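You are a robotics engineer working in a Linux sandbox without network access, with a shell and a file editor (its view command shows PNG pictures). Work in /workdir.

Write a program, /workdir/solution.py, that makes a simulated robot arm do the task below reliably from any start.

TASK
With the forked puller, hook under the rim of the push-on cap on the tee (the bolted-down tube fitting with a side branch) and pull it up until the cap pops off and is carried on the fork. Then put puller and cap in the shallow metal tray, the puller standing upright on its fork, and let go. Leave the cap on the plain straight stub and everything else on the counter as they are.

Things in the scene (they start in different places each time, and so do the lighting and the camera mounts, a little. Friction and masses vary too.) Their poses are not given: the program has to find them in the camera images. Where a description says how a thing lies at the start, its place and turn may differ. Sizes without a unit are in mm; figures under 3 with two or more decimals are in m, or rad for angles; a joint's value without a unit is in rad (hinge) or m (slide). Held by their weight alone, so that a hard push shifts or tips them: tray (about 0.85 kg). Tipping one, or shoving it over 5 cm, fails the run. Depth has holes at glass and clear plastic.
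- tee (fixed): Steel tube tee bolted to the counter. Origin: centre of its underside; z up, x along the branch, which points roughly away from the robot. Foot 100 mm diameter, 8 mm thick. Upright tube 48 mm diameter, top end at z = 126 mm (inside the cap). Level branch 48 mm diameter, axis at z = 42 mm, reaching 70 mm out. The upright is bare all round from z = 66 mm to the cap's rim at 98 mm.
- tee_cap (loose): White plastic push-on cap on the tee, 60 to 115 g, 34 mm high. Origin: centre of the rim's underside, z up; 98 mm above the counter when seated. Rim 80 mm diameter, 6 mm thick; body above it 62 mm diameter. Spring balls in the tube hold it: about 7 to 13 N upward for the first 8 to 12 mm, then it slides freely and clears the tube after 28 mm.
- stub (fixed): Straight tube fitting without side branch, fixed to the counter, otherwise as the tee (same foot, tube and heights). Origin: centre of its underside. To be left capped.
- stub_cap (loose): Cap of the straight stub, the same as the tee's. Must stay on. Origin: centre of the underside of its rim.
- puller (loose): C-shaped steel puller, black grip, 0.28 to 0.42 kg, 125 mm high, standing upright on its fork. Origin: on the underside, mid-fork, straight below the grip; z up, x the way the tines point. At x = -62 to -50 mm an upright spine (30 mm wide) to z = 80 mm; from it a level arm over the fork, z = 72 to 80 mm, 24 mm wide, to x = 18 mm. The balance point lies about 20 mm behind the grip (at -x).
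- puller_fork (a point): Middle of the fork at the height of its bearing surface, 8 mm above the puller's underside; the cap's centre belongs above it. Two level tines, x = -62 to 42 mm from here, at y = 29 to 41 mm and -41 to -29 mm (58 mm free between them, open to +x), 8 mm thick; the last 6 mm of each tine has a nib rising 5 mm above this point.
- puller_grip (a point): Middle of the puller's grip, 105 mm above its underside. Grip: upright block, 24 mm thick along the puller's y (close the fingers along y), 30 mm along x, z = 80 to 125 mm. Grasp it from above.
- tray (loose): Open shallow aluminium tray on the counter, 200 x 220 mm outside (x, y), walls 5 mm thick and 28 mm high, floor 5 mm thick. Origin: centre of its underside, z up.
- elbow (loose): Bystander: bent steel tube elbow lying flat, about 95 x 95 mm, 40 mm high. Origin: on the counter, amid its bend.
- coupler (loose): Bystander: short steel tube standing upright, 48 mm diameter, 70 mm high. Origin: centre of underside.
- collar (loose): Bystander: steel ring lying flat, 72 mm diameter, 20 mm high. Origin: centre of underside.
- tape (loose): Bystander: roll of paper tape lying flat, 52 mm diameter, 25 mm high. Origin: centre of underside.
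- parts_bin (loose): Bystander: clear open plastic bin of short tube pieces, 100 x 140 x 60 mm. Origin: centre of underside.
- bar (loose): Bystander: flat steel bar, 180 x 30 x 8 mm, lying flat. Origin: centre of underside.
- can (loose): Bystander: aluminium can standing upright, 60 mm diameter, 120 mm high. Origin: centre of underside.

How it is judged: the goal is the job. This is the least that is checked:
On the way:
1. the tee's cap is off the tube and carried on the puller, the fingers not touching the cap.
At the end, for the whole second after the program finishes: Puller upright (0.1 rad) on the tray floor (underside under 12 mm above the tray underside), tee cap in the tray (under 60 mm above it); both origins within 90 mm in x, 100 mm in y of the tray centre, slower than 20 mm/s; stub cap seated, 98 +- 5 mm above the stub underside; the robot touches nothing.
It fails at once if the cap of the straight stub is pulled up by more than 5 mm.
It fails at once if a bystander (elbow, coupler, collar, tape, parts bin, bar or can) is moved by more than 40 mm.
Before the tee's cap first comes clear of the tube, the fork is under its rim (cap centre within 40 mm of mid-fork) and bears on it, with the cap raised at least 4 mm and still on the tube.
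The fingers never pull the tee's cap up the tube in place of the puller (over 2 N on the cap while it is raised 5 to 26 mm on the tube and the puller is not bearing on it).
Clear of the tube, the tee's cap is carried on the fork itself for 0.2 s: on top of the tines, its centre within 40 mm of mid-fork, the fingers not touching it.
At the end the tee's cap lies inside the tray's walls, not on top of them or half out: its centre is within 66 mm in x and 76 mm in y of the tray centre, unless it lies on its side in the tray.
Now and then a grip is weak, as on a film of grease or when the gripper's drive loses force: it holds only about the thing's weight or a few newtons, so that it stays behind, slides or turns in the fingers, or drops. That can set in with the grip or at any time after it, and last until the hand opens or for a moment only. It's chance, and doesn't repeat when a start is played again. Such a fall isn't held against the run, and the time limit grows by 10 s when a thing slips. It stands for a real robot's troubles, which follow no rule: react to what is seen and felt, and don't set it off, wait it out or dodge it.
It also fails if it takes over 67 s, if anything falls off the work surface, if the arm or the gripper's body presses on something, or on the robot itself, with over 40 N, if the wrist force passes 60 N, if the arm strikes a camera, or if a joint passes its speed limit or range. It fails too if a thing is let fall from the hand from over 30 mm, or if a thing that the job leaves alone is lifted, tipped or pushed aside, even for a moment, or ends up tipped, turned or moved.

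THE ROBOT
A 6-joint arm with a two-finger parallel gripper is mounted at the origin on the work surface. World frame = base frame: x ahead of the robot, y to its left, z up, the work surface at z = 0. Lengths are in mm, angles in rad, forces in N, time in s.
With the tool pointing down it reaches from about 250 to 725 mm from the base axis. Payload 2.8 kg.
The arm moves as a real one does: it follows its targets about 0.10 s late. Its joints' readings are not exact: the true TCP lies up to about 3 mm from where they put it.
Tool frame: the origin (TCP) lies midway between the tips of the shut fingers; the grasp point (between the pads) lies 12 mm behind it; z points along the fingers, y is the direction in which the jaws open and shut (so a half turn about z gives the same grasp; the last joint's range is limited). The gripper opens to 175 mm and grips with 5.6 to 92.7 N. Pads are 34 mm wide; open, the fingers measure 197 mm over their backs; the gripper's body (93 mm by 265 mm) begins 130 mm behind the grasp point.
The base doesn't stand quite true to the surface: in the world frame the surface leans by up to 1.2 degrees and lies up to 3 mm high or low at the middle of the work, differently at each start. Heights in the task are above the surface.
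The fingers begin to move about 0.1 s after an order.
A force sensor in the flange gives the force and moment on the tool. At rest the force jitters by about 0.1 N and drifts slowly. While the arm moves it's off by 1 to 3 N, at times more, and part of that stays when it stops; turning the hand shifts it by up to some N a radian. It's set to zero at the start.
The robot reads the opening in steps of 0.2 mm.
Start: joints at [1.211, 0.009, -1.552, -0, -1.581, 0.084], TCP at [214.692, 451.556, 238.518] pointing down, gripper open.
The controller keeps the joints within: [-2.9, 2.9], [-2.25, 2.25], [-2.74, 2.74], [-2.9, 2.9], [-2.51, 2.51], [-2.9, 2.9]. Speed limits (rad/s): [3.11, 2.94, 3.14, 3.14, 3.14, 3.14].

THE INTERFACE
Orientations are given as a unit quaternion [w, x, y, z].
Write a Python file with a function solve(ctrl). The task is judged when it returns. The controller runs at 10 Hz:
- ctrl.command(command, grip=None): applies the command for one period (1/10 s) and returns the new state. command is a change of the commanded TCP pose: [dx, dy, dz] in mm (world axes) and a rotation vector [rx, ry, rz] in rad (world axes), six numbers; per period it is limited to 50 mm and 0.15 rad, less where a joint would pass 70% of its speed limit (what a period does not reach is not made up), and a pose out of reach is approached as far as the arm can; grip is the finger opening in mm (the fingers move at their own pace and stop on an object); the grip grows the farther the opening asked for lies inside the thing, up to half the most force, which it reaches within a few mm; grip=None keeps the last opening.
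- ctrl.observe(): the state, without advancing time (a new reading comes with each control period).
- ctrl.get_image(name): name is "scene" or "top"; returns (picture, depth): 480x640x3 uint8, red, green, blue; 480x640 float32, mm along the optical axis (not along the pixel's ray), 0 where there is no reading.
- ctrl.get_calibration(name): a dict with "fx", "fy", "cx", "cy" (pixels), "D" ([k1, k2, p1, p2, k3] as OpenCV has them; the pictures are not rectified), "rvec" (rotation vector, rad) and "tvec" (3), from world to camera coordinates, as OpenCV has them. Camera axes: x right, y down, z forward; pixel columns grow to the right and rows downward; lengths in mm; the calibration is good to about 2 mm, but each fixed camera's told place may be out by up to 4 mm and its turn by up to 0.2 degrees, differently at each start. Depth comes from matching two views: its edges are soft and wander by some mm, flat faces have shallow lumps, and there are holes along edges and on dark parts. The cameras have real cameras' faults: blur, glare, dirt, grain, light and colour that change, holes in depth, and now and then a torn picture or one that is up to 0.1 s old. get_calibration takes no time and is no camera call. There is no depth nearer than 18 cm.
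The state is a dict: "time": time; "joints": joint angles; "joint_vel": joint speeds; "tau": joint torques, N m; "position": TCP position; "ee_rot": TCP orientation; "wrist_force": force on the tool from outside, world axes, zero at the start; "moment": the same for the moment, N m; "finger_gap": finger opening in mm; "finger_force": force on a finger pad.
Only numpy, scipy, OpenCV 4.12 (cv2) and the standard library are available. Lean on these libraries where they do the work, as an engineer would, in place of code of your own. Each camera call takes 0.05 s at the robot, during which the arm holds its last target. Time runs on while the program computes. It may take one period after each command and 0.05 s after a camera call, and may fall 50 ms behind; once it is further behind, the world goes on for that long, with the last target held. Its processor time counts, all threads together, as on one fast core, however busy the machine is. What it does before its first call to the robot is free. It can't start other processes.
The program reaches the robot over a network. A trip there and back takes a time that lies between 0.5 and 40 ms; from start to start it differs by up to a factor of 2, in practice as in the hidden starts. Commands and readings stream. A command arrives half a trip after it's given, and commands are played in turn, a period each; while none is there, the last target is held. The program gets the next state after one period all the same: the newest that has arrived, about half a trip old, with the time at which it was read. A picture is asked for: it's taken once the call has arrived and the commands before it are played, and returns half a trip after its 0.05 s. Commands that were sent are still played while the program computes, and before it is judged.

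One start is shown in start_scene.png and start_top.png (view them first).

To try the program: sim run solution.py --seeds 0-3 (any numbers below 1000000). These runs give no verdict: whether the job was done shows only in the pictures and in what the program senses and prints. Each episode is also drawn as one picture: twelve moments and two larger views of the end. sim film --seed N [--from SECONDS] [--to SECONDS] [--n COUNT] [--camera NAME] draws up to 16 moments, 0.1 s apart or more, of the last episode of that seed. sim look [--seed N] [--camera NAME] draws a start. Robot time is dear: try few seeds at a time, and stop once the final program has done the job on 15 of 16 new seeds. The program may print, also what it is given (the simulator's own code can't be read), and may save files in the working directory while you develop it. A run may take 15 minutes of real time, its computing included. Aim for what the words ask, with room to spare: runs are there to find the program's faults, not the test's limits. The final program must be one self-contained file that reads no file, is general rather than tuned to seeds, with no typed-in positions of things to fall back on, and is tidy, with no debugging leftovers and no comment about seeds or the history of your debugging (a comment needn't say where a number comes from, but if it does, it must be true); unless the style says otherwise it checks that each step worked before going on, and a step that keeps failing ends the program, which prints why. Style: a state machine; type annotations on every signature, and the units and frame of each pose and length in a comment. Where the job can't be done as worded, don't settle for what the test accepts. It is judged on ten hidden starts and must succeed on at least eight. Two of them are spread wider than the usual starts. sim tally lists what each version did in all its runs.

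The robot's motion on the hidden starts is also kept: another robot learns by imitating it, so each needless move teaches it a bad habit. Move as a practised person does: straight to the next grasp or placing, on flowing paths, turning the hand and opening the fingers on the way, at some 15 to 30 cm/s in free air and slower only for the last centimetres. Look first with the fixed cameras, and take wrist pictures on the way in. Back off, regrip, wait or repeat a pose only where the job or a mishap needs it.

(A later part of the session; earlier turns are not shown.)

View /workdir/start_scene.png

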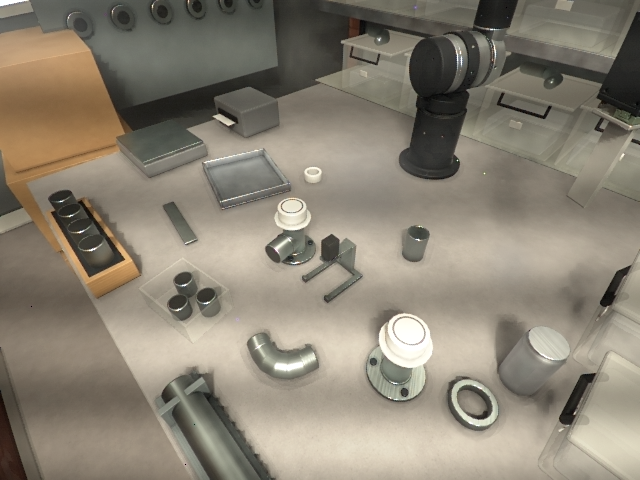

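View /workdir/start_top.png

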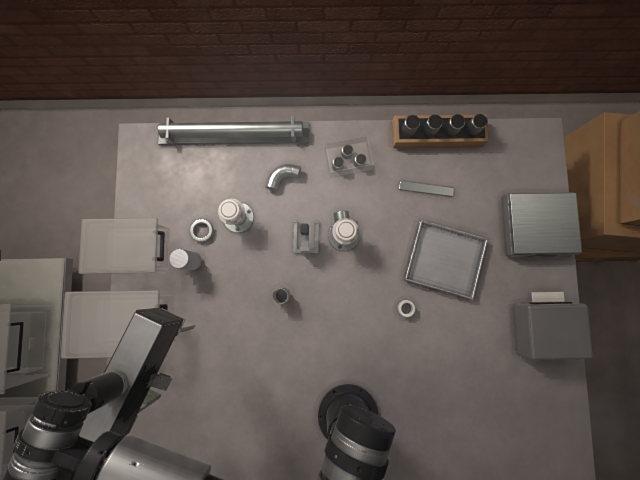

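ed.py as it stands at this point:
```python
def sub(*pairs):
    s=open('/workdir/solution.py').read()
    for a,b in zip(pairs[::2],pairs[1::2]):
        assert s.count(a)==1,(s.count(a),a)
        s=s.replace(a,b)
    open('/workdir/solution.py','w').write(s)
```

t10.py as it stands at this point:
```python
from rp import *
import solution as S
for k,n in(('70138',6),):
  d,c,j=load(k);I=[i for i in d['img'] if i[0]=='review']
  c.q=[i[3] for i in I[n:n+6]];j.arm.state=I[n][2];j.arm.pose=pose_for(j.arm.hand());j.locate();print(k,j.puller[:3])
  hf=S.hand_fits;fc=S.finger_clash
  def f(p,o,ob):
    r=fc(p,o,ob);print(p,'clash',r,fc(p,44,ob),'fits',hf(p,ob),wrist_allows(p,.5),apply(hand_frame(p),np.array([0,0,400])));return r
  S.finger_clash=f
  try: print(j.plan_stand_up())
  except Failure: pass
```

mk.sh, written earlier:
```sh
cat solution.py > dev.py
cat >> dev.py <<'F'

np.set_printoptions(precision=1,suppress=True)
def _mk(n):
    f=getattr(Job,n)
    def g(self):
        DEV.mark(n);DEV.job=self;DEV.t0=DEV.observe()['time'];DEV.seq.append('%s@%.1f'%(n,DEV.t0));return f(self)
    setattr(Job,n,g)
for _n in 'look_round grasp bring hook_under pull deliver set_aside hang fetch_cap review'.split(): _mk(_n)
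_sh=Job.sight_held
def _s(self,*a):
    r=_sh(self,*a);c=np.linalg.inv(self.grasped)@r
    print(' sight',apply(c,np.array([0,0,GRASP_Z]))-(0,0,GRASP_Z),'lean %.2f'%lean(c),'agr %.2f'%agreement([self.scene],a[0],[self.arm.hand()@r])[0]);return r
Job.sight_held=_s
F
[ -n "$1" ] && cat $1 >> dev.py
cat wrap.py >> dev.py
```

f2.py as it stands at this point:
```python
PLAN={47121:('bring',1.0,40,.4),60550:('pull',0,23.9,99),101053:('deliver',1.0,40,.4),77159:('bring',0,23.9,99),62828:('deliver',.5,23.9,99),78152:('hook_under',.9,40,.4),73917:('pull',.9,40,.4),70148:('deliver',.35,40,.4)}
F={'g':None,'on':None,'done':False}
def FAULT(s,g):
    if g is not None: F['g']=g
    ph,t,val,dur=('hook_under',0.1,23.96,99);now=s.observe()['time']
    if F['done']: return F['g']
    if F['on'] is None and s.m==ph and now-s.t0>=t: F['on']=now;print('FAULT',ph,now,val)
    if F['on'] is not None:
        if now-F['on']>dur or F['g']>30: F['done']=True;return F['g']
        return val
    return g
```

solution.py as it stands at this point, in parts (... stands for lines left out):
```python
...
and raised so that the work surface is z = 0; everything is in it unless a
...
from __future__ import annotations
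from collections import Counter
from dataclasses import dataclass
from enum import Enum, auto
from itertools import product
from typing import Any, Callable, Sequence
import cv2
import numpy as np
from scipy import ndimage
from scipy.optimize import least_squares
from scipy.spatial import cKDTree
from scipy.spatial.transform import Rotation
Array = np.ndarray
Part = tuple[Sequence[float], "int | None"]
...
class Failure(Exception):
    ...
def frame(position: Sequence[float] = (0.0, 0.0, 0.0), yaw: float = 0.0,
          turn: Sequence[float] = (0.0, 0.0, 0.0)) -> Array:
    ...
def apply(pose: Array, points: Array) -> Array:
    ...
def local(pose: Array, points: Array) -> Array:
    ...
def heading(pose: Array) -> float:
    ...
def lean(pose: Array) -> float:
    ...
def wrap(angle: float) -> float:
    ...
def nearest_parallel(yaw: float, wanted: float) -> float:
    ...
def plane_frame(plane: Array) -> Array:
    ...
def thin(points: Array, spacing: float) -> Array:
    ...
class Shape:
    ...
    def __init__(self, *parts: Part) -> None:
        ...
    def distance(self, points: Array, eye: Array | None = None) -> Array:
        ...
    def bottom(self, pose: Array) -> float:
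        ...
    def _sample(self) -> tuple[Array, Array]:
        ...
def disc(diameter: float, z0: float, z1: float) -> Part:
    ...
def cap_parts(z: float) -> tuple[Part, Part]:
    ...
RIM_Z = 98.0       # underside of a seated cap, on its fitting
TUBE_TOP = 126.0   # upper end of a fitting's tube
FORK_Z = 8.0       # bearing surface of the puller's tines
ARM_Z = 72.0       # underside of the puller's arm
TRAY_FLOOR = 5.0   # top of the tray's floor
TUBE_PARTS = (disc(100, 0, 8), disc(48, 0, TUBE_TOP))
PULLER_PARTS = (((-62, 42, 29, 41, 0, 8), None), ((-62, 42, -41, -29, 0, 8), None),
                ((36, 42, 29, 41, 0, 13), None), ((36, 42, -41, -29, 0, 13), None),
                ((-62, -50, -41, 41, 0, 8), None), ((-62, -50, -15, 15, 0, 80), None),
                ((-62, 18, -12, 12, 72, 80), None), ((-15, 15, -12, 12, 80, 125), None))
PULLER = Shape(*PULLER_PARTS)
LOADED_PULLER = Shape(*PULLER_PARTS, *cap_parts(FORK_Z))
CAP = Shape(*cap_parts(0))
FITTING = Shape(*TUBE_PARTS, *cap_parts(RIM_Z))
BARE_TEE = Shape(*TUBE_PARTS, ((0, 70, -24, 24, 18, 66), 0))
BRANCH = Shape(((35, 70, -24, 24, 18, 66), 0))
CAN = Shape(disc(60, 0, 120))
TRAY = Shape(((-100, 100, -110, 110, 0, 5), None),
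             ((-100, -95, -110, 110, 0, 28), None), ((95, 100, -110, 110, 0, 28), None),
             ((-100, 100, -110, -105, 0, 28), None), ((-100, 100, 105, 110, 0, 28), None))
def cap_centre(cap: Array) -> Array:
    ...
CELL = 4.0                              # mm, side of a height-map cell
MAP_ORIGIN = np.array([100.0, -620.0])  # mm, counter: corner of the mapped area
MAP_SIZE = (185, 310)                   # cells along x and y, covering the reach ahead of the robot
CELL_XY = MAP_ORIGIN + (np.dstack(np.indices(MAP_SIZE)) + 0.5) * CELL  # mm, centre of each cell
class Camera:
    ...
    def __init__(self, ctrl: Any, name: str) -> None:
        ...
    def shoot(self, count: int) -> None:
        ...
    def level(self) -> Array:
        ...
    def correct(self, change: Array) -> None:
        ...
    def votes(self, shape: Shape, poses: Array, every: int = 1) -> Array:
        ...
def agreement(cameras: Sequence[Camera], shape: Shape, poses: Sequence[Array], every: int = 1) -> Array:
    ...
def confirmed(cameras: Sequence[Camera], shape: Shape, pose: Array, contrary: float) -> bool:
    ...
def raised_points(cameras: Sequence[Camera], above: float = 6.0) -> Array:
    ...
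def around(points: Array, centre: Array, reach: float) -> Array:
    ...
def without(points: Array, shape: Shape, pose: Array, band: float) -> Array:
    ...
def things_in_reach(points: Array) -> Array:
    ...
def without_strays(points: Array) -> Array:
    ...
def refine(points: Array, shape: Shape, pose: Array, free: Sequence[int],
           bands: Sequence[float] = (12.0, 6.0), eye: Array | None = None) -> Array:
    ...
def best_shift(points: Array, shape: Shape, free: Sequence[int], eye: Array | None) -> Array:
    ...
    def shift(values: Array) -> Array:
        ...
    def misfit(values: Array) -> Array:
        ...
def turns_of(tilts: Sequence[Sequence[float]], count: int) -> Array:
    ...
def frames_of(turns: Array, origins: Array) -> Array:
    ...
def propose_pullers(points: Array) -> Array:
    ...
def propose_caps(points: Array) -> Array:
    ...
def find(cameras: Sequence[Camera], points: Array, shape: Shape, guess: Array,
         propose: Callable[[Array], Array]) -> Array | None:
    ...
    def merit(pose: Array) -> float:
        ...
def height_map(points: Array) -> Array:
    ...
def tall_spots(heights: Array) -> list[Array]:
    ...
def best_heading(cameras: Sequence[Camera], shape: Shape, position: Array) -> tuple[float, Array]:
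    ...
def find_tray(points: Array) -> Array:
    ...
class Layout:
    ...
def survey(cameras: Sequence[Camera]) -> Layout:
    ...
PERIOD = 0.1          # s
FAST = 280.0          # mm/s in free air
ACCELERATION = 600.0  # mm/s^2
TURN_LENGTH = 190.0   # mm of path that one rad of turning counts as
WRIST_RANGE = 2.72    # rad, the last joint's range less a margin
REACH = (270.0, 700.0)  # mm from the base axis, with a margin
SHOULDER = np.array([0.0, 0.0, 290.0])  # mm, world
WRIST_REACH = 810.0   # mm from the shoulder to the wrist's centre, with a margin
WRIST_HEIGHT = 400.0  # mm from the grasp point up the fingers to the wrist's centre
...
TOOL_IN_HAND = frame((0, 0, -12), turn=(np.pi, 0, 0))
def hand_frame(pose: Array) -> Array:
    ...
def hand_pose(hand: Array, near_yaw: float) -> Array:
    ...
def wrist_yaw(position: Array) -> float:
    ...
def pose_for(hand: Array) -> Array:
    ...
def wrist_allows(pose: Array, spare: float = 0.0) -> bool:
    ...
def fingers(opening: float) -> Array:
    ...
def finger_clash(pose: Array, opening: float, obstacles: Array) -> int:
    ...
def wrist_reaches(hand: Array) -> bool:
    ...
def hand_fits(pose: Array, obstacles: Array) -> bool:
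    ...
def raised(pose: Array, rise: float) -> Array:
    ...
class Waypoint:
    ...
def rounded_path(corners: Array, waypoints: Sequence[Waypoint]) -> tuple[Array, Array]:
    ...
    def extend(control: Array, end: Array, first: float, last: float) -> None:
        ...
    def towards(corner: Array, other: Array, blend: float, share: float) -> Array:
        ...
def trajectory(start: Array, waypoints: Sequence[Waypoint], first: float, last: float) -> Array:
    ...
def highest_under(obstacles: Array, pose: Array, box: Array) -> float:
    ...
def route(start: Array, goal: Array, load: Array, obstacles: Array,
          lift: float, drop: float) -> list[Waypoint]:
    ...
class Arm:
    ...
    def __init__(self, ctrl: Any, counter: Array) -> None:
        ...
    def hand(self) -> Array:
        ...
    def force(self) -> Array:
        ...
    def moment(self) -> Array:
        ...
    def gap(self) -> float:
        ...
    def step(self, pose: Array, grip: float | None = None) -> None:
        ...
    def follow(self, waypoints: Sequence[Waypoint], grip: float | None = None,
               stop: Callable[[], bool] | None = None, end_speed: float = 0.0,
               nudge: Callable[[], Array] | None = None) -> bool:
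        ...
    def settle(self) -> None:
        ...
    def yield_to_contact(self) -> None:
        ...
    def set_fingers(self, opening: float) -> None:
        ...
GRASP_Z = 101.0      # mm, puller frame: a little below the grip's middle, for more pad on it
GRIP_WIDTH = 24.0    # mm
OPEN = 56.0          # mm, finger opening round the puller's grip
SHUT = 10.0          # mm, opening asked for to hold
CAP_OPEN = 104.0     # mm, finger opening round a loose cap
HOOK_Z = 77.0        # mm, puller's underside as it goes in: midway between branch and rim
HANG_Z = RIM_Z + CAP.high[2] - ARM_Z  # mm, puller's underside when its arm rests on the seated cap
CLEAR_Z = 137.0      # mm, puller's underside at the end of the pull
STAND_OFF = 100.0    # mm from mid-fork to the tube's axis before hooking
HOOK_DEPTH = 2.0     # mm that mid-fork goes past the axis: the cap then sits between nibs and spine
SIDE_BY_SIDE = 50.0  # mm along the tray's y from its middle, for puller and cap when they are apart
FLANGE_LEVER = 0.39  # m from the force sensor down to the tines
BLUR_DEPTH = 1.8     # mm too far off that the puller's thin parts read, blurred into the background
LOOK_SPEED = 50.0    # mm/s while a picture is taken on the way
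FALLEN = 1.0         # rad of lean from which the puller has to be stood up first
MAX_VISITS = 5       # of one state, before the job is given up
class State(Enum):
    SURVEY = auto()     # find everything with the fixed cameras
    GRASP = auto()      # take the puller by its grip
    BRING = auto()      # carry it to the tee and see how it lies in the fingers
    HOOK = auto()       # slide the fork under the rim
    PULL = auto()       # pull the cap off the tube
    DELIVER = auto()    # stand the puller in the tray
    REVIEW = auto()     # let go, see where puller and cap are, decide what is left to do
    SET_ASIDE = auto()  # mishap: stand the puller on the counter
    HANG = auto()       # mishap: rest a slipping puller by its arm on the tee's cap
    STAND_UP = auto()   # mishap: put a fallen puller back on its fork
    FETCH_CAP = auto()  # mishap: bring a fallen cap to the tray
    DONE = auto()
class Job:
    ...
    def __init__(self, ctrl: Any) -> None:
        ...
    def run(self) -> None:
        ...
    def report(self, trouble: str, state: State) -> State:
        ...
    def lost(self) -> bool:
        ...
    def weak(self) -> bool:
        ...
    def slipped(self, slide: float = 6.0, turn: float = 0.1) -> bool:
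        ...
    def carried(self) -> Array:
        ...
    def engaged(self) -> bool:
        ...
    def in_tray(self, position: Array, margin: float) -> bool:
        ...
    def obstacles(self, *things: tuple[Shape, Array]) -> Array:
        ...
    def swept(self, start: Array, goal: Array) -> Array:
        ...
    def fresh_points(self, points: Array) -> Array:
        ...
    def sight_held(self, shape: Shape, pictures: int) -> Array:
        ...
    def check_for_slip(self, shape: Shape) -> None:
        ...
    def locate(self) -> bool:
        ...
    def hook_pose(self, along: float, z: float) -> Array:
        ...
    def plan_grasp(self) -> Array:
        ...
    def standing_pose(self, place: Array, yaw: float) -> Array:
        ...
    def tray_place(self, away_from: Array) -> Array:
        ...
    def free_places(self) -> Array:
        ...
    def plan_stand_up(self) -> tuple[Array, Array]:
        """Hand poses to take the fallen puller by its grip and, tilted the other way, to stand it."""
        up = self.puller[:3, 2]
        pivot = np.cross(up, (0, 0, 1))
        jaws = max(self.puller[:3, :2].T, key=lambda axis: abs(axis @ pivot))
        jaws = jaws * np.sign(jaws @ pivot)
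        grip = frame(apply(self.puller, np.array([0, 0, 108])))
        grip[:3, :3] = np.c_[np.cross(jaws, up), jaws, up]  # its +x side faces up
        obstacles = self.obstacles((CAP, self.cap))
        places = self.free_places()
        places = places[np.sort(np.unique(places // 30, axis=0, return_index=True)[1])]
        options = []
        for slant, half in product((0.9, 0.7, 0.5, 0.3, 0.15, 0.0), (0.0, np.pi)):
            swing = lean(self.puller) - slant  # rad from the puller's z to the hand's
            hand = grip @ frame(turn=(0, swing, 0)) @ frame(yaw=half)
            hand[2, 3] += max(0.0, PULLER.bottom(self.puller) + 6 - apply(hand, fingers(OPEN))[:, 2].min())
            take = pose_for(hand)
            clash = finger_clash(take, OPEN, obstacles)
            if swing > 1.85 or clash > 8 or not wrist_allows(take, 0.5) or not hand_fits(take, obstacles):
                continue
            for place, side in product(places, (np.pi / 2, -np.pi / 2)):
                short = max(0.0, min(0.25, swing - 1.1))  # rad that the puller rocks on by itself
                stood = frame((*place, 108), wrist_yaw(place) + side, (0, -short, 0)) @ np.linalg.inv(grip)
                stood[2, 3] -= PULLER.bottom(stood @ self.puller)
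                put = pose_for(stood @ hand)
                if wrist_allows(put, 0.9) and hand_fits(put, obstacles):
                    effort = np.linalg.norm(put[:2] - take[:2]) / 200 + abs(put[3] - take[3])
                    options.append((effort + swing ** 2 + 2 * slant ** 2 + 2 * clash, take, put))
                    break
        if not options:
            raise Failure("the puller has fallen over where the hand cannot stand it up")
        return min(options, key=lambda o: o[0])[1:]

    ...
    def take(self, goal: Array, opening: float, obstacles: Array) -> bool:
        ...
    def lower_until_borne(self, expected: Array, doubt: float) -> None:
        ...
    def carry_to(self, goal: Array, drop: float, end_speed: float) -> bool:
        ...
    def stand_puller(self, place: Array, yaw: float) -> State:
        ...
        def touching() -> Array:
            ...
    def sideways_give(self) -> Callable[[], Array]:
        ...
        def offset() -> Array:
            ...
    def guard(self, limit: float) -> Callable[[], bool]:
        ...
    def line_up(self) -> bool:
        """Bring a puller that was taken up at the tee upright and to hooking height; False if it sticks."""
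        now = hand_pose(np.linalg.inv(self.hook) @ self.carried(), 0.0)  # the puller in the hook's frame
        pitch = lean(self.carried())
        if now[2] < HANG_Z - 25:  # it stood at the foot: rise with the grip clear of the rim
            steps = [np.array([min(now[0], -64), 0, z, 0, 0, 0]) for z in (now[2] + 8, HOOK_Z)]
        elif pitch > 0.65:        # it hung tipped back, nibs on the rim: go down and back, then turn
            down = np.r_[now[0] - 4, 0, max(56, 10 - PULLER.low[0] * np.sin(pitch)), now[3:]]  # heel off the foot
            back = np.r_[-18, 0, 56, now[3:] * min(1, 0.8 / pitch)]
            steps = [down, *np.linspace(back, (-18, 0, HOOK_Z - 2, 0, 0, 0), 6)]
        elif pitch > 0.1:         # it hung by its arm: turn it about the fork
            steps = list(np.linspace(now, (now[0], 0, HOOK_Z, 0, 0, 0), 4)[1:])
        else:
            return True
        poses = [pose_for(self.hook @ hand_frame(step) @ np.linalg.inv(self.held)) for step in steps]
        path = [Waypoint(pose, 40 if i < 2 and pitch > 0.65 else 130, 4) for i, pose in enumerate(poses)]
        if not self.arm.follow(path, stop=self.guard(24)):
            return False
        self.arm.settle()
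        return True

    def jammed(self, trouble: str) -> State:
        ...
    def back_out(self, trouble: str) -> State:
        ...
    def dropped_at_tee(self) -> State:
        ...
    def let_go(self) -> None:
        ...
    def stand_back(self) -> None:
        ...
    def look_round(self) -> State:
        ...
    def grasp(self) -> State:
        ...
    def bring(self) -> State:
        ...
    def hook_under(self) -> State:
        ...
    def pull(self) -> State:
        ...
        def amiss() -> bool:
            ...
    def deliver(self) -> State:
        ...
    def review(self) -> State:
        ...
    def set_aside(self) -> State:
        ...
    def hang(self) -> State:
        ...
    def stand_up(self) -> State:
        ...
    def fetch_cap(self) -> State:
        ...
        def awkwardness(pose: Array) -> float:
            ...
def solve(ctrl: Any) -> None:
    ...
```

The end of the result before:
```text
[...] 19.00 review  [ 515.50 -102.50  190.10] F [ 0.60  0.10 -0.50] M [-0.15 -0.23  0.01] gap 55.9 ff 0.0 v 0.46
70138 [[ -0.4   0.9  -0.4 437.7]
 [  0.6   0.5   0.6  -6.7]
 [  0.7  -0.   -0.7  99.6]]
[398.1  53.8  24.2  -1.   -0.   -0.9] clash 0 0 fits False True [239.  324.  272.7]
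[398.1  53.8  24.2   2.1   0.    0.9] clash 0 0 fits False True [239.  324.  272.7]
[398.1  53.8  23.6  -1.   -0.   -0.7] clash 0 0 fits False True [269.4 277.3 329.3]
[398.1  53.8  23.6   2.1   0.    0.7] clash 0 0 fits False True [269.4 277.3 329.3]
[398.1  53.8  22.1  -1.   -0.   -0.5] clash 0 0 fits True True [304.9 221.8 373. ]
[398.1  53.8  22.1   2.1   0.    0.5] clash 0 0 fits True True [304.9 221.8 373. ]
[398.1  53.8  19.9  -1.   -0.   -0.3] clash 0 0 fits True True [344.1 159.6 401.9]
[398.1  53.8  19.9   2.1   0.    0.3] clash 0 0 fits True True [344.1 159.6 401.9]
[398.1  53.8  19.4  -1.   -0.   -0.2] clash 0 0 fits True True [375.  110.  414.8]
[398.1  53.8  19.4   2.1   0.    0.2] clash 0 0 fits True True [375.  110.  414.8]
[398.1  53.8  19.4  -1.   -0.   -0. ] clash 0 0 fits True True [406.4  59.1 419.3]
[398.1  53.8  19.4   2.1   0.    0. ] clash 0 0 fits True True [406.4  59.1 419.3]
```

```bash
cd /workdir; python3 - <<'E'
from ed import sub
sub('''            back = np.r_[-18, 0, 56, now[3:] * min(1, 0.8 / pitch)]
            steps = [down, *np.linspace(back, (-18, 0, HOOK_Z - 2, 0, 0, 0), 6)]
''','''            lifted = np.clip(self.cap[2, 3] - RIM_Z - 2, 0, 10)  # mm that the cap stands above its seat
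            back = np.r_[-28, 0, 55 + lifted, now[3:] * min(1, 0.8 / pitch)]
            steps = [down, *np.linspace(back, (-28, 0, HOOK_Z + lifted, 0, 0, 0), 6)]
''',"40 if i < 2 and pitch > 0.65 else 130, 4)","60 if i < 2 and pitch > 0.65 else 130, 4)",
"if swing > 1.85 or clash > 8","if clash > 8",
'''            for place, side in product(places, (np.pi / 2, -np.pi / 2)):
                short = max(0.0, min(0.25, swing - 1.1))  # rad that the puller rocks on by itself
''','''            # The last bit (rad) it rocks on by itself; nearly upside down, it is laid on its back first.
            short = np.clip(swing - 1.1, 0, 0.25) if swing < 1.8 else np.pi / 2
            for place, side in product(places, (np.pi / 2, -np.pi / 2)):
''')
E
python3 t10.py | tail -1
run(){ sed "s/PLAN\[int.*1000)\]/$2/" fault.py > f2.py; sh mk.sh f2.py; sim run dev.py --seeds $1 | grep -v -e printed -e drawn -e ' run$'; }
run 25 "('hook_under',0.1,23.96,99)"; sed -n '/^# -.* motion/,$p' solution.py | head -c 29000
```

```text
(array([398.1,  53.8,  22.1,  -1. ,  -0. ,  -0.5]), array([426.2, -68. ,  63.8,   1.5,   0. ,   0.3]))
seed 25: ran (23.9 s, 1.86 s of it while the program computed)
  peaks (forces smoothed over 0.04 s; joint_speed as a share of its limit): {'wrist_N': 9.9, 'joint_speed': 0.48}
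     sight [-0.1 -3.2 -0.8] lean 0.00 agr 0.44
    FAULT hook_under 7.5917 23.96
    8.1 s: the puller slid out of the fingers; next REVIEW
     locate True [470.9 -92.    2.6] lean 0.00 agr 0.71 cap [ 543.8 -131.2  100.1] lean 0.08 agr 0.70 True False tray-rel [-88.  246.6   2.6]
     sight [-1.5 -0.1 -0. ] lean 0.00 agr 0.53
     sight [-2.6 -0.7  2.6] lean 0.00 agr 0.57
     sight [0.3 1.5 0.9] lean 0.00 agr 0.52
     locate True [ 592.  -330.2    3.8] lean 0.00 agr 0.49 cap [ 589.5 -327.7   12.6] lean 0.02 agr 0.68 False True tray-rel [ 4.3 -4.6  3.8]
    log 70138 look_round@0.1 grasp@0.9 bring@4.2 hook_under@7.5 review@8.1 grasp@10.2 bring@13.6 hook_under@15.7 pull@17.1 deliver@18.3 review@20.9
# -------------------------------------------------------------------- motion

PERIOD = 0.1          # s
FAST = 280.0          # mm/s in free air
ACCELERATION = 600.0  # mm/s^2
TURN_LENGTH = 190.0   # mm of path that one rad of turning counts as
WRIST_RANGE = 2.72    # rad, the last joint's range less a margin
REACH = (270.0, 700.0)  # mm from the base axis, with a margin
SHOULDER = np.array([0.0, 0.0, 290.0])  # mm, world
WRIST_REACH = 810.0   # mm from the shoulder to the wrist's centre, with a margin
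WRIST_HEIGHT = 400.0  # mm from the grasp point up the fingers to the wrist's centre
# The hand frame has its origin between the pads, z up the fingers and y along the jaws.
TOOL_IN_HAND = frame((0, 0, -12), turn=(np.pi, 0, 0))


def hand_frame(pose: Array) -> Array:
    """Frame of a hand pose."""
    return frame(pose[:3], pose[3], (pose[4], pose[5], 0))


def hand_pose(hand: Array, near_yaw: float) -> Array:
    """Hand pose of a frame, with the yaw (rad) unwrapped to lie nearest to near_yaw."""
    yaw = np.arctan2(hand[1, 0] - hand[0, 1], hand[0, 0] + hand[1, 1])
    tilt = Rotation.from_matrix((frame(yaw=-yaw) @ hand)[:3, :3]).as_rotvec()
    return np.array([*hand[:3, 3], near_yaw + wrap(yaw - near_yaw), *tilt[:2]])


def wrist_yaw(position: Array) -> float:
    """Yaw (rad) of the hand over position (mm) when the last joint is at zero."""
    return float(np.arctan2(position[1], position[0]) + 42 / np.hypot(position[0], position[1]))


def pose_for(hand: Array) -> Array:
    """Hand pose of a frame, with the last joint as near to zero as can be."""
    return hand_pose(hand, wrist_yaw(hand[:3, 3]))


def wrist_allows(pose: Array, spare: float = 0.0) -> bool:
    """Whether the last joint can take the hand pose, with spare rad left for a tilted hand."""
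    return abs(pose[3] - wrist_yaw(pose)) < WRIST_RANGE - spare


def fingers(opening: float) -> Array:
    """Corners (mm, hand frame) of the fingertips at the opening (mm)."""
    return np.array([(x, y * (opening / 2 + 11), -12) for x in (-17, 17) for y in (-1, 1)])


def finger_clash(pose: Array, opening: float, obstacles: Array) -> int:
    """How many obstacle points (mm) are in the way of the fingers at the opening (mm)."""
    x, y, z = local(hand_frame(pose), around(obstacles, pose, 150)).T
    return int(np.sum((np.abs(x) < 24) & (np.abs(np.abs(y) - opening / 2 - 5) < 12) & (z > -15)))


def wrist_reaches(hand: Array) -> bool:
    """Whether the wrist of a tilted hand at the frame is in reach, over the counter and off the base."""
    wrist = apply(hand, np.array([0, 0, WRIST_HEIGHT]))
    return bool(np.hypot(*wrist[:2]) > REACH[0] and np.linalg.norm(wrist - SHOULDER) < WRIST_REACH
                and wrist[0] > 150 and abs(wrist[1]) < 500 and wrist[2] > 130)


def hand_fits(pose: Array, obstacles: Array) -> bool:
    """Whether a tilted hand pose is in reach, with the gripper's body clear of the obstacle points (mm)."""
    hand = hand_frame(pose)
    x, y, z = local(hand, obstacles[obstacles[:, 2] > 30]).T
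    return wrist_reaches(hand) and not np.any((np.abs(x) < 70) & (np.abs(y) < 150) & (z > 110))


def raised(pose: Array, rise: float) -> Array:
    """The hand pose rise mm higher."""
    return pose + np.array([0, 0, rise, 0, 0, 0])


@dataclass
class Waypoint:
    pose: Array          # hand pose
    speed: float = FAST  # mm/s on the way to it
    blend: float = 0.0   # mm before and after it over which the corner is rounded


def rounded_path(corners: Array, waypoints: Sequence[Waypoint]) -> tuple[Array, Array]:
    """Points about 1 mm apart along the start and waypoints in corners, and their speed limits (mm/s)."""
    path, limits = [corners[0]], [waypoints[0].speed]

    def extend(control: Array, end: Array, first: float, last: float) -> None:
        length = np.linalg.norm(control - path[-1]) + np.linalg.norm(end - control)
        if length > 0.01:
            t = np.linspace(0, 1, int(length) + 4)[1:, None]
            path.extend((1 - t) ** 2 * path[-1] + 2 * t * (1 - t) * control + t * t * end)
            limits.extend(first + t[:, 0] * (last - first))

    def towards(corner: Array, other: Array, blend: float, share: float) -> Array:
        return corner + (other - corner) * min(share, blend / (np.linalg.norm(other - corner) + 1e-9))

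    for i, waypoint in enumerate(waypoints, 1):
        blend = waypoint.blend if i < len(waypoints) else 0.0
        entry = towards(corners[i], path[-1], blend, 1.0)
        extend((path[-1] + entry) / 2, entry, waypoint.speed, waypoint.speed)
        if blend:
            leave = towards(corners[i], corners[i + 1], blend, 0.5 if waypoints[i].blend else 1.0)
            extend(corners[i], leave, waypoint.speed, waypoints[i].speed)
    return np.array(path), np.array(limits)


def trajectory(start: Array, waypoints: Sequence[Waypoint], first: float, last: float) -> Array:
    """Hand poses, one a period, along the rounded path; first and last are the end speeds (mm/s)."""
    scale = np.array([1, 1, 1, TURN_LENGTH, WRIST_HEIGHT, WRIST_HEIGHT])
    points, speed = rounded_path(np.array([start] + [w.pose for w in waypoints]) * scale, waypoints)
    if len(points) < 3:
        return np.array([waypoints[-1].pose])
    steps = np.diff(points, axis=0)
    lengths = np.linalg.norm(steps, axis=1) + 1e-9
    bend = np.linalg.norm(np.diff(steps / lengths[:, None], axis=0), axis=1) / lengths[1:]
    speed[1:-1] = np.minimum(speed[1:-1], np.sqrt(1.5 * ACCELERATION / (bend + 1e-9)))
    speed[0], speed[-1] = min(first, speed[0]), last
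    for i, length in enumerate(lengths):
        speed[i + 1] = min(speed[i + 1], np.sqrt(speed[i] ** 2 + 2 * ACCELERATION * length))
    for i in reversed(range(len(lengths))):
        speed[i] = min(speed[i], np.sqrt(speed[i + 1] ** 2 + 2 * ACCELERATION * lengths[i]))
    times = np.r_[0, np.cumsum(2 * lengths / (speed[:-1] + speed[1:]))]
    ticks = np.linspace(0, times[-1], int(np.ceil(times[-1] / PERIOD)) + 1)[1:]
    return np.stack([np.interp(ticks, times, column) for column in points.T], 1) / scale


def highest_under(obstacles: Array, pose: Array, box: Array) -> float:
    """Height (mm) of the highest obstacle point in box (low and high x, y; mm, the hand's level frame)."""
    p = local(frame((pose[0], pose[1], 0), pose[3]), around(obstacles, pose, 200))
    return float(p[((p[:, :2] > box[0]) & (p[:, :2] < box[1])).all(1), 2].max(initial=0))


def route(start: Array, goal: Array, load: Array, obstacles: Array,
          lift: float, drop: float) -> list[Waypoint]:
    """The two corners of the lowest up, across and down path that clears the obstacles (mm).

    load: points (mm, the hand's level frame) of what the hand sweeps along; lift, drop: the
    least rise from start and descent to goal (mm).
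    """
    beside, over = 15.0, 28.0  # mm of clearance
    lowest = 76.0              # mm: the clear plastic bin is not seen in depth
    box = np.array([load[:, :2].min(0) - beside, load[:, :2].max(0) + beside])
    share = np.linspace(0, 1, 30)
    need = np.array([max(highest_under(obstacles, start + s * (goal - start), box) + over, lowest)
                     for s in share]) - load[:, 2].min()
    firsts = max(need[0], start[2] + lift) + np.arange(0, 150, 5.0)
    lasts = np.maximum(((need[1:] - np.outer(firsts, 1 - share[1:])) / share[1:]).max(1), goal[2] + drop)
    best = int(np.argmin(firsts + lasts + 0.3 * np.maximum(firsts, lasts)))
    return [Waypoint(raised(start, firsts[best] - start[2]), FAST, 45),
            Waypoint(raised(goal, lasts[best] - goal[2]), FAST, 45)]


class Arm:
    """Streams hand poses, given in the counter frame, to the controller."""

    def __init__(self, ctrl: Any, counter: Array) -> None:
        self.ctrl, self.counter = ctrl, counter
        self.state = ctrl.observe()
        self.pose = pose_for(self.hand())  # the commanded hand pose
        self.speed = 0.0                   # mm/s at the end of the last move
        self.squeeze = [0.0, 0.0]          # N on a pad in the last two periods

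    def hand(self) -> Array:
        """The measured frame of the hand."""
        tool = frame(self.state["position"])
        tool[:3, :3] = Rotation.from_quat(np.roll(self.state["ee_rot"], -1)).as_matrix()
        return np.linalg.inv(self.counter) @ tool @ np.linalg.inv(TOOL_IN_HAND)

    @property
    def force(self) -> Array:
        """Force on the tool from outside (N, counter axes), with the sensor's offset."""
        return np.asarray(self.state["wrist_force"]) @ self.counter[:3, :3]

    @property
    def moment(self) -> Array:
        """Moment on the tool about the flange (N m, counter axes), with the sensor's offset."""
        return np.asarray(self.state["moment"]) @ self.counter[:3, :3]

    @property
    def gap(self) -> float:
        """Finger opening (mm)."""
        return float(self.state["finger_gap"])

    def step(self, pose: Array, grip: float | None = None) -> None:
        """Command the hand pose, and the opening (mm), for one period."""
        old, new = (self.counter @ hand_frame(p) @ TOOL_IN_HAND for p in (self.pose, pose))
        turn = Rotation.from_matrix(new[:3, :3] @ old[:3, :3].T).as_rotvec()
        self.state = self.ctrl.command(np.r_[new[:3, 3] - old[:3, 3], turn], grip)
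        self.squeeze = [self.squeeze[1], float(self.state["finger_force"])]
        self.pose = pose

    def follow(self, waypoints: Sequence[Waypoint], grip: float | None = None,
               stop: Callable[[], bool] | None = None, end_speed: float = 0.0,
               nudge: Callable[[], Array] | None = None) -> bool:
        """Run through the waypoints; False if stop() ended the move.

        nudge() gives, each period, an offset (hand pose) to add to the path.
        """
        poses, self.speed = trajectory(self.pose, waypoints, self.speed, end_speed), 0.0
        for pose in poses:
            self.step(pose + nudge() if nudge else pose, grip)
            if stop and stop():
                return False
        self.speed = end_speed
        return True

    def settle(self) -> None:
        """Hold the target until the arm has caught up with it."""
        self.speed = 0.0
        for _ in range(4):
            self.step(self.pose)
            if np.abs(self.state["joint_vel"]).max() < 0.04:
                break
        reached = hand_pose(self.hand(), self.pose[3])
        if np.abs((reached - self.pose) / (8, 8, 8, 0.04, 0.04, 0.04)).max() > 1:
            self.pose = reached  # the controller cut a command short

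    def yield_to_contact(self) -> None:
        """Stop pressing: make the place where the hand is its target."""
        self.speed = 0.0
        self.step(hand_pose(self.hand(), self.pose[3]))

    def set_fingers(self, opening: float) -> None:
        """Move the fingers towards the opening (mm) until they stop."""
        for period in range(12):
            before = self.gap
            self.step(self.pose, opening)
            if period >= 2 and (abs(self.gap - before) < 0.5 or abs(self.gap - opening) < 8
                                or (opening < self.gap and self.squeeze[1] > 40)):
                return


# ------------------------------------------------------------------- the job

GRASP_Z = 101.0      # mm, puller frame: a little below the grip's middle, for more pad on it
GRIP_WIDTH = 24.0    # mm
OPEN = 56.0          # mm, finger opening round the puller's grip
SHUT = 10.0          # mm, opening asked for to hold
CAP_OPEN = 104.0     # mm, finger opening round a loose cap
HOOK_Z = 77.0        # mm, puller's underside as it goes in: midway between branch and rim
HANG_Z = RIM_Z + CAP.high[2] - ARM_Z  # mm, puller's underside when its arm rests on the seated cap
CLEAR_Z = 137.0      # mm, puller's underside at the end of the pull
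STAND_OFF = 100.0    # mm from mid-fork to the tube's axis before hooking
HOOK_DEPTH = 2.0     # mm that mid-fork goes past the axis: the cap then sits between nibs and spine
SIDE_BY_SIDE = 50.0  # mm along the tray's y from its middle, for puller and cap when they are apart
FLANGE_LEVER = 0.39  # m from the force sensor down to the tines
BLUR_DEPTH = 1.8     # mm too far off that the puller's thin parts read, blurred into the background
LOOK_SPEED = 50.0    # mm/s while a picture is taken on the way
FALLEN = 1.0         # rad of lean from which the puller has to be stood up first
MAX_VISITS = 5       # of one state, before the job is given up


class State(Enum):
    SURVEY = auto()     # find everything with the fixed cameras
    GRASP = auto()      # take the puller by its grip
    BRING = auto()      # carry it to the tee and see how it lies in the fingers
    HOOK = auto()       # slide the fork under the rim
    PULL = auto()       # pull the cap off the tube
    DELIVER = auto()    # stand the puller in the tray
    REVIEW = auto()     # let go, see where puller and cap are, decide what is left to do
    SET_ASIDE = auto()  # mishap: stand the puller on the counter
    HANG = auto()       # mishap: rest a slipping puller by its arm on the tee's cap
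    STAND_UP = auto()   # mishap: put a fallen puller back on its fork
    FETCH_CAP = auto()  # mishap: bring a fallen cap to the tray
    DONE = auto()


class Job:
    """The state machine: each state's method does its step, checks it and returns the next state."""

    layout: Layout
    arm: Arm
    others: cKDTree  # of layout.others
    fixed: Array     # mm, sparse points of the tee and the surroundings
    puller: Array    # frame of the puller where it was last seen or is expected to be
    cap: Array       # frame of the tee's cap, likewise
    held: Array      # frame of the puller in the hand frame, as last seen
    grasped: Array   # the same, when the hold was last known to be sound
    hook: Array      # frame on the counter at the tube's axis, x the way the fork goes in

    def __init__(self, ctrl: Any) -> None:
        self.ctrl = ctrl
        self.scene = Camera(ctrl, "scene")
        self.cameras = [Camera(ctrl, "top"), self.scene]
        self.cap_on_tee = True
        self.cap_on_fork = False

    def run(self) -> None:
        steps = {State.SURVEY: self.look_round, State.GRASP: self.grasp, State.BRING: self.bring,
                 State.HOOK: self.hook_under, State.PULL: self.pull, State.DELIVER: self.deliver,
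                 State.REVIEW: self.review, State.SET_ASIDE: self.set_aside, State.HANG: self.hang,
                 State.STAND_UP: self.stand_up, State.FETCH_CAP: self.fetch_cap}
        state, visits = State.SURVEY, Counter()
        while state is not State.DONE:
            visits[state] += 1
            if visits[state] > MAX_VISITS and state is not State.REVIEW:
                raise Failure(f"step {state.name} keeps failing")
            state = steps[state]()

    def report(self, trouble: str, state: State) -> State:
        """Say what went wrong and pass on the state that deals with it."""
        print(f"{self.ctrl.observe()['time']:.1f} s: {trouble}; next {state.name}")
        return state

    # -- what is felt and seen

    def lost(self) -> bool:
        """Whether the fingers, told to hold, hold nothing."""
        return self.arm.gap < GRIP_WIDTH - 5 or max(self.arm.squeeze) < 0.5

    def weak(self) -> bool:
        """Whether the fingers hold with much less than their force."""
        return max(self.arm.squeeze) < 15

    def slipped(self, slide: float = 6.0, turn: float = 0.1) -> bool:
        """Whether the puller was seen to have slid (mm) or turned (rad) more than this in the fingers."""
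        change = np.linalg.inv(self.grasped) @ self.held
        return lean(change) > turn or apply(change, np.array([0, 0, GRASP_Z]))[2] < GRASP_Z - slide

    def carried(self) -> Array:
        """Frame of the held puller at the commanded hand pose."""
        return hand_frame(self.arm.pose) @ self.held

    def engaged(self) -> bool:
        """Whether the puller's tines reach under the rim of the cap on the tee."""
        x, y, _ = local(self.puller, self.layout.tee[:3, 3] + (0, 0, self.puller[2, 3]))
        return self.cap_on_tee and -25 < x < 78 and abs(y) < 22

    def in_tray(self, position: Array, margin: float) -> bool:
        """Whether position (mm) lies over the tray, margin mm or more inside its outer edge."""
        return bool((np.abs(local(self.layout.tray, position)[:2]) < TRAY.high[:2] - margin).all())

    def obstacles(self, *things: tuple[Shape, Array]) -> Array:
        """Points (mm) to keep clear of: the tee, the surroundings and the shapes at their frames."""
        return np.vstack([self.fixed] + [apply(pose, shape.skin) for shape, pose in things])

    def swept(self, start: Array, goal: Array) -> Array:
        """Points (mm, the hand's level frame) that the held puller passes as the hand tilts between two poses."""
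        tilts = np.linspace(start, goal, 3) * (0, 0, 0, 0, 1, 1)
        return np.vstack([apply(hand_frame(tilt) @ self.held, PULLER.skin) for tilt in tilts])

    def fresh_points(self, points: Array) -> Array:
        """The points (mm) that belong neither to the hand nor to the tee or the surroundings."""
        x, y, z = local(self.arm.hand(), points).T
        is_hand = (z > 110) | ((z > -18) & (np.abs(x) < 26) & (np.abs(y) < self.arm.gap / 2 + 22))
        points = without(points[~is_hand], BARE_TEE, self.layout.tee, 7)
        return points[np.isinf(self.others.query(points, distance_upper_bound=8)[0])]

    def sight_held(self, shape: Shape, pictures: int) -> Array:
        """Look at the puller in the fingers. Returns its frame in the hand frame."""
        self.scene.shoot(pictures)
        hand, eye = self.arm.hand(), self.scene.pose[:3, 3]
        points = self.fresh_points(around(raised_points([self.scene], 15), hand[:3, 3], 110))
        if shape is PULLER:
            points = without(points, CAP, self.cap, 8)
        slips = [hand @ frame((0, 0, -slide), turn=(0, pitch, 0)) @ self.grasped
                 for slide in (0, 8, 16, 24) for pitch in np.arange(-4, 5) * 0.12]
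        slip = slips[int(agreement([self.scene], shape, slips, 3).argmax())]
        fits = [refine(points, shape, hand @ self.held, (0, 1, 2), eye=eye),
                refine(points, shape, slip, (0, 1, 2, 4), eye=eye)]
        unturned, turned = (np.sum(1 / (1 + (shape.distance(local(f, points), local(f, eye)) / 3) ** 2))
                            for f in fits)
        pose = fits[int(turned > 1.07 * unturned)]
        back = eye - pose[:3, 3]
        return np.linalg.inv(hand) @ frame(BLUR_DEPTH * back / np.linalg.norm(back)) @ pose

    def check_for_slip(self, shape: Shape) -> None:
        """Look on the way, and take over the puller's place in the fingers if it has slipped."""
        before, self.held = self.held, self.sight_held(shape, 1)
        if not self.slipped():
            self.held = before

    def locate(self) -> bool:
        """Find the puller and the cap, first where they are expected; False if either is not seen."""
        for camera in self.cameras:
            camera.shoot(3)
        points = raised_points(self.cameras, 9)
        tray = self.layout.tray = refine(points[points[:, 2] > 13], TRAY, self.layout.tray, (0, 1, 5))
        points = without_strays(without(self.fresh_points(things_in_reach(points)), TRAY, tray, 7))
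        cap = find(self.cameras, points, CAP, self.cap, propose_caps)
        if cap is None:
            return False
        puller = find(self.cameras, without(points, CAP, cap, 6), PULLER, self.puller, propose_pullers)
        if puller is None:
            return False
        self.cap = cap
        self.puller = frame(puller[:3, 3], heading(puller)) if lean(puller) < 0.12 else puller
        x, y, z = local(self.layout.tee, cap[:3, 3])
        self.cap_on_tee = np.hypot(x, y) < 15 and RIM_Z - 10 < z < TUBE_TOP + 6
        x, y, z = local(puller, cap_centre(cap))
        self.cap_on_fork = (not self.cap_on_tee and lean(puller) < FALLEN
                            and abs(x) < 25 and abs(y) < 16 and 15 < z < 45)
        return True

    # -- plans

    def hook_pose(self, along: float, z: float) -> Array:
        """The hand pose with mid-fork along mm past the tube's axis and the underside at z (mm)."""
        return pose_for(self.hook @ frame((along, 0, z)) @ np.linalg.inv(self.held))

    def plan_grasp(self) -> Array:
        """Choose the hand pose for the grasp and, with it, the way the fork will go in."""
        halves = (0.0, np.pi)
        for slant in (0.0, 0.25, 0.5, 0.75):  # rad by which the hand leans less than a tipped-back puller
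            grip = self.puller @ frame((0, 0, GRASP_Z), turn=(0, slant, 0))
            if lean(grip) < 0.5 or wrist_reaches(grip):
                break
        grasps = [pose_for(grip @ frame(yaw=half)) for half in halves]
        tee = self.layout.tee
        if self.engaged() or not self.cap_on_tee:
            self.hook = frame(tee[:3, 3], heading(self.puller))
            return min(grasps, key=lambda g: abs(g[3] - self.arm.pose[3]) + 10 * (not wrist_allows(g)))
        lane = np.array([PULLER.low[:2] - (STAND_OFF + 12, 14), PULLER.high[:2] + (12, 14)])
        options = []
        for askew in np.arange(-16, 17) * 0.1:
            hook = tee @ frame(yaw=askew)
            height = highest_under(self.layout.others, np.array([*tee[:3, 3], heading(hook)]), lane)
            crowding = 4 * (height > HOOK_Z - 15) + 100 * (height > HOOK_Z + 3)
            for grasp, half in zip(grasps, halves):
                ends = [pose_for(hook @ frame((x, 0, 0), half)) for x in (-STAND_OFF, 0)]
                if all(map(wrist_allows, [grasp] + ends)) and np.hypot(*ends[0][:2]) > REACH[0]:
                    turning = abs(ends[0][3] - grasp[3]) + 0.3 * abs(grasp[3] - self.arm.pose[3])
                    options.append((turning + 4 * abs(askew) + crowding, grasp, hook))
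        cost, grasp, self.hook = min(options, key=lambda o: o[0], default=(np.inf, None, None))
        if cost > 100:
            raise Failure("no free way in for the fork")
        return grasp

    def standing_pose(self, place: Array, yaw: float) -> Array:
        """Hand pose at about the yaw (rad) that stands the puller with its footprint centred on place (mm)."""
        middle = wrist_yaw(place)
        yaw = np.clip(yaw, middle - WRIST_RANGE + 0.1, middle + WRIST_RANGE - 0.1)
        puller = frame(place, yaw + heading(self.grasped)) @ frame((10, 0, 0))
        return hand_pose(puller @ np.linalg.inv(self.grasped), yaw)

    def tray_place(self, away_from: Array) -> Array:
        """Place (mm) on the tray's floor in the half that is farther from the position (mm)."""
        side = np.copysign(SIDE_BY_SIDE, -local(self.layout.tray, away_from)[1])
        return apply(self.layout.tray, np.array([0, side, TRAY_FLOOR]))

    def free_places(self) -> Array:
        """x, y (mm) on the counter with room for the puller, the nearest to the hand first."""
        radius = np.linalg.norm(CELL_XY, axis=2)
        usable = (self.layout.room > 85) & (radius > REACH[0] + 50) & (radius < REACH[1] - 50)
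        places = np.vstack([CELL_XY[usable], apply(self.layout.puller, np.array([-10, 0, 0]))[:2]])
        if not self.cap_on_tee and not self.cap_on_fork:
            places = places[np.linalg.norm(places - self.cap[:2, 3], axis=1) > 120]
        return places[np.argsort(np.linalg.norm(places - self.arm.pose[:2], axis=1))]

    def plan_stand_up(self) -> tuple[Array, Array]:
        """Hand poses to take the fallen puller by its grip and, tilted the other way, to stand it."""
        up = self.puller[:3, 2]
        pivot = np.cross(up, (0, 0, 1))
        jaws = max(self.puller[:3, :2].T, key=lambda axis: abs(axis @ pivot))
        jaws = jaws * np.sign(jaws @ pivot)
        grip = frame(apply(self.puller, np.array([0, 0, 108])))
        grip[:3, :3] = np.c_[np.cross(jaws, up), jaws, up]  # its +x side faces up
        obstacles = self.obstacles((CAP, self.cap))
        places = self.free_places()
        places = places[np.sort(np.unique(places // 30, axis=0, return_index=True)[1])]
        options = []
        for slant, half in product((0.9, 0.7, 0.5, 0.3, 0.15, 0.0), (0.0, np.pi)):
            swing = lean(self.puller) - slant  # rad from the puller's z to the hand's
            hand = grip @ frame(turn=(0, swing, 0)) @ frame(yaw=half)
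            hand[2, 3] += max(0.0, PULLER.bottom(self.puller) + 6 - apply(hand, fingers(OPEN))[:, 2].min())
            take = pose_for(hand)
            clash = finger_clash(take, OPEN, obstacles)
            if clash > 8 or not wrist_allows(take, 0.5) or not hand_fits(take, obstacles):
                continue
            # The last bit (rad) it rocks on by itself; nearly upside down, it is laid on its back first.
            short = np.clip(swing - 1.1, 0, 0.25) if swing < 1.8 else np.pi / 2
            for place, side in product(places, (np.pi / 2, -np.pi / 2)):
                stood = frame((*place, 108), wrist_yaw(place) + side, (0, -short, 0)) @ np.linalg.inv(grip)
                stood[2, 3] -= PULLER.bottom(stood @ self.puller)
                put = pose_for(stood @ hand)
                if wrist_allows(put, 0.9) and hand_fits(put, obstacles):
                    effort = np.linalg.norm(put[:2] - take[:2]) / 200 + abs(put[3] - take[3])
                    options.append((effort + swing ** 2 + 2 * slant ** 2 + 2 * clash, take, put))
                    break
        if not options:
            raise Failure("the puller has fallen over where the hand cannot stand it up")
        return min(options, key=lambda o: o[0])[1:]

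    # -- moves that several states share

    def take(self, goal: Array, opening: float, obstacles: Array) -> bool:
        """Bring the open fingers along their own axis to the hand pose and close them.

        False if they strike something on the way.
        """
        above = hand_pose(hand_frame(goal) @ frame((0, 0, 45)), goal[3])
        tilt = hand_frame(goal * (0, 0, 0, 0, 1, 1))
        load = apply(tilt, np.vstack([fingers(opening), fingers(opening) + (0, 0, 60)]))
        rise, corner = route(self.arm.pose, above, load, obstacles, 0, 25)
        plain = goal[2] > 80 and lean(tilt) < 0.1
        path = [corner, Waypoint(above, 200, 10), Waypoint(goal, 130 if plain else 40)]
        if rise.pose[2] > self.arm.pose[2] + 10:
            path.insert(0, rise)
        free = self.arm.force[2]
        if not self.arm.follow(path, opening, lambda: self.arm.force[2] > free + 12):
            self.arm.yield_to_contact()
            return False
        self.arm.set_fingers(SHUT)
        return True

    def lower_until_borne(self, expected: Array, doubt: float) -> None:
        """Go down to the hand pose where contact is expected, slowly within doubt mm of it, till borne."""
        unloaded = self.arm.force[2]
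        slow = raised(expected, min(doubt, self.arm.pose[2] - expected[2]))
        self.arm.follow([Waypoint(slow, 110), Waypoint(raised(expected, -doubt - 4), 14)],
                        stop=lambda: self.arm.force[2] > unloaded + 5.5 or self.lost())
        self.arm.yield_to_contact()

    def carry_to(self, goal: Array, drop: float, end_speed: float) -> bool:
        """Carry the puller to the hand pose, ending with drop mm or more of descent; False if it is lost."""
        load = self.swept(self.arm.pose, goal)
        obstacles = self.obstacles() if self.cap_on_fork else self.obstacles((CAP, self.cap))
        corners = route(self.arm.pose, goal, load, obstacles, 15, drop)
        return self.arm.follow(corners + [Waypoint(goal, 180)], stop=self.lost, end_speed=end_speed)

    def stand_puller(self, place: Array, yaw: float) -> State:
        """Carry the puller to place (mm, on the surface that is to bear it) and stand it there."""
        goal = self.standing_pose(place, yaw)

        def touching() -> Array:
            """The hand pose at which the puller, as it now lies in the fingers, touches down on its place."""
            meant, actual = hand_frame(goal) @ self.grasped, hand_frame(goal) @ self.held
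            return goal + np.r_[(meant - actual)[:2, 3], place[2] - PULLER.bottom(actual), 0, 0, 0]

        if not self.carry_to(raised(touching(), 45), 20, LOOK_SPEED):
            return self.report("the puller fell on the way", State.REVIEW)
        self.check_for_slip(LOADED_PULLER if self.cap_on_fork else PULLER)
        self.lower_until_borne(touching(), 10.0 if self.slipped() else 5.0)
        self.puller = frame((*self.carried()[:2, 3], place[2]), heading(self.carried()))
        if self.cap_on_fork:
            self.cap = self.puller @ frame((0, 0, FORK_Z))
        return State.REVIEW

    def sideways_give(self) -> Callable[[], Array]:
        """An offset (hand pose) that grows away from the tube whenever a tine presses on it."""
        rest, shift = self.arm.moment, 0.0

        def offset() -> Array:
            nonlocal shift
            push = (self.arm.moment - rest) @ self.hook[:3, 0] / FLANGE_LEVER  # N a
```

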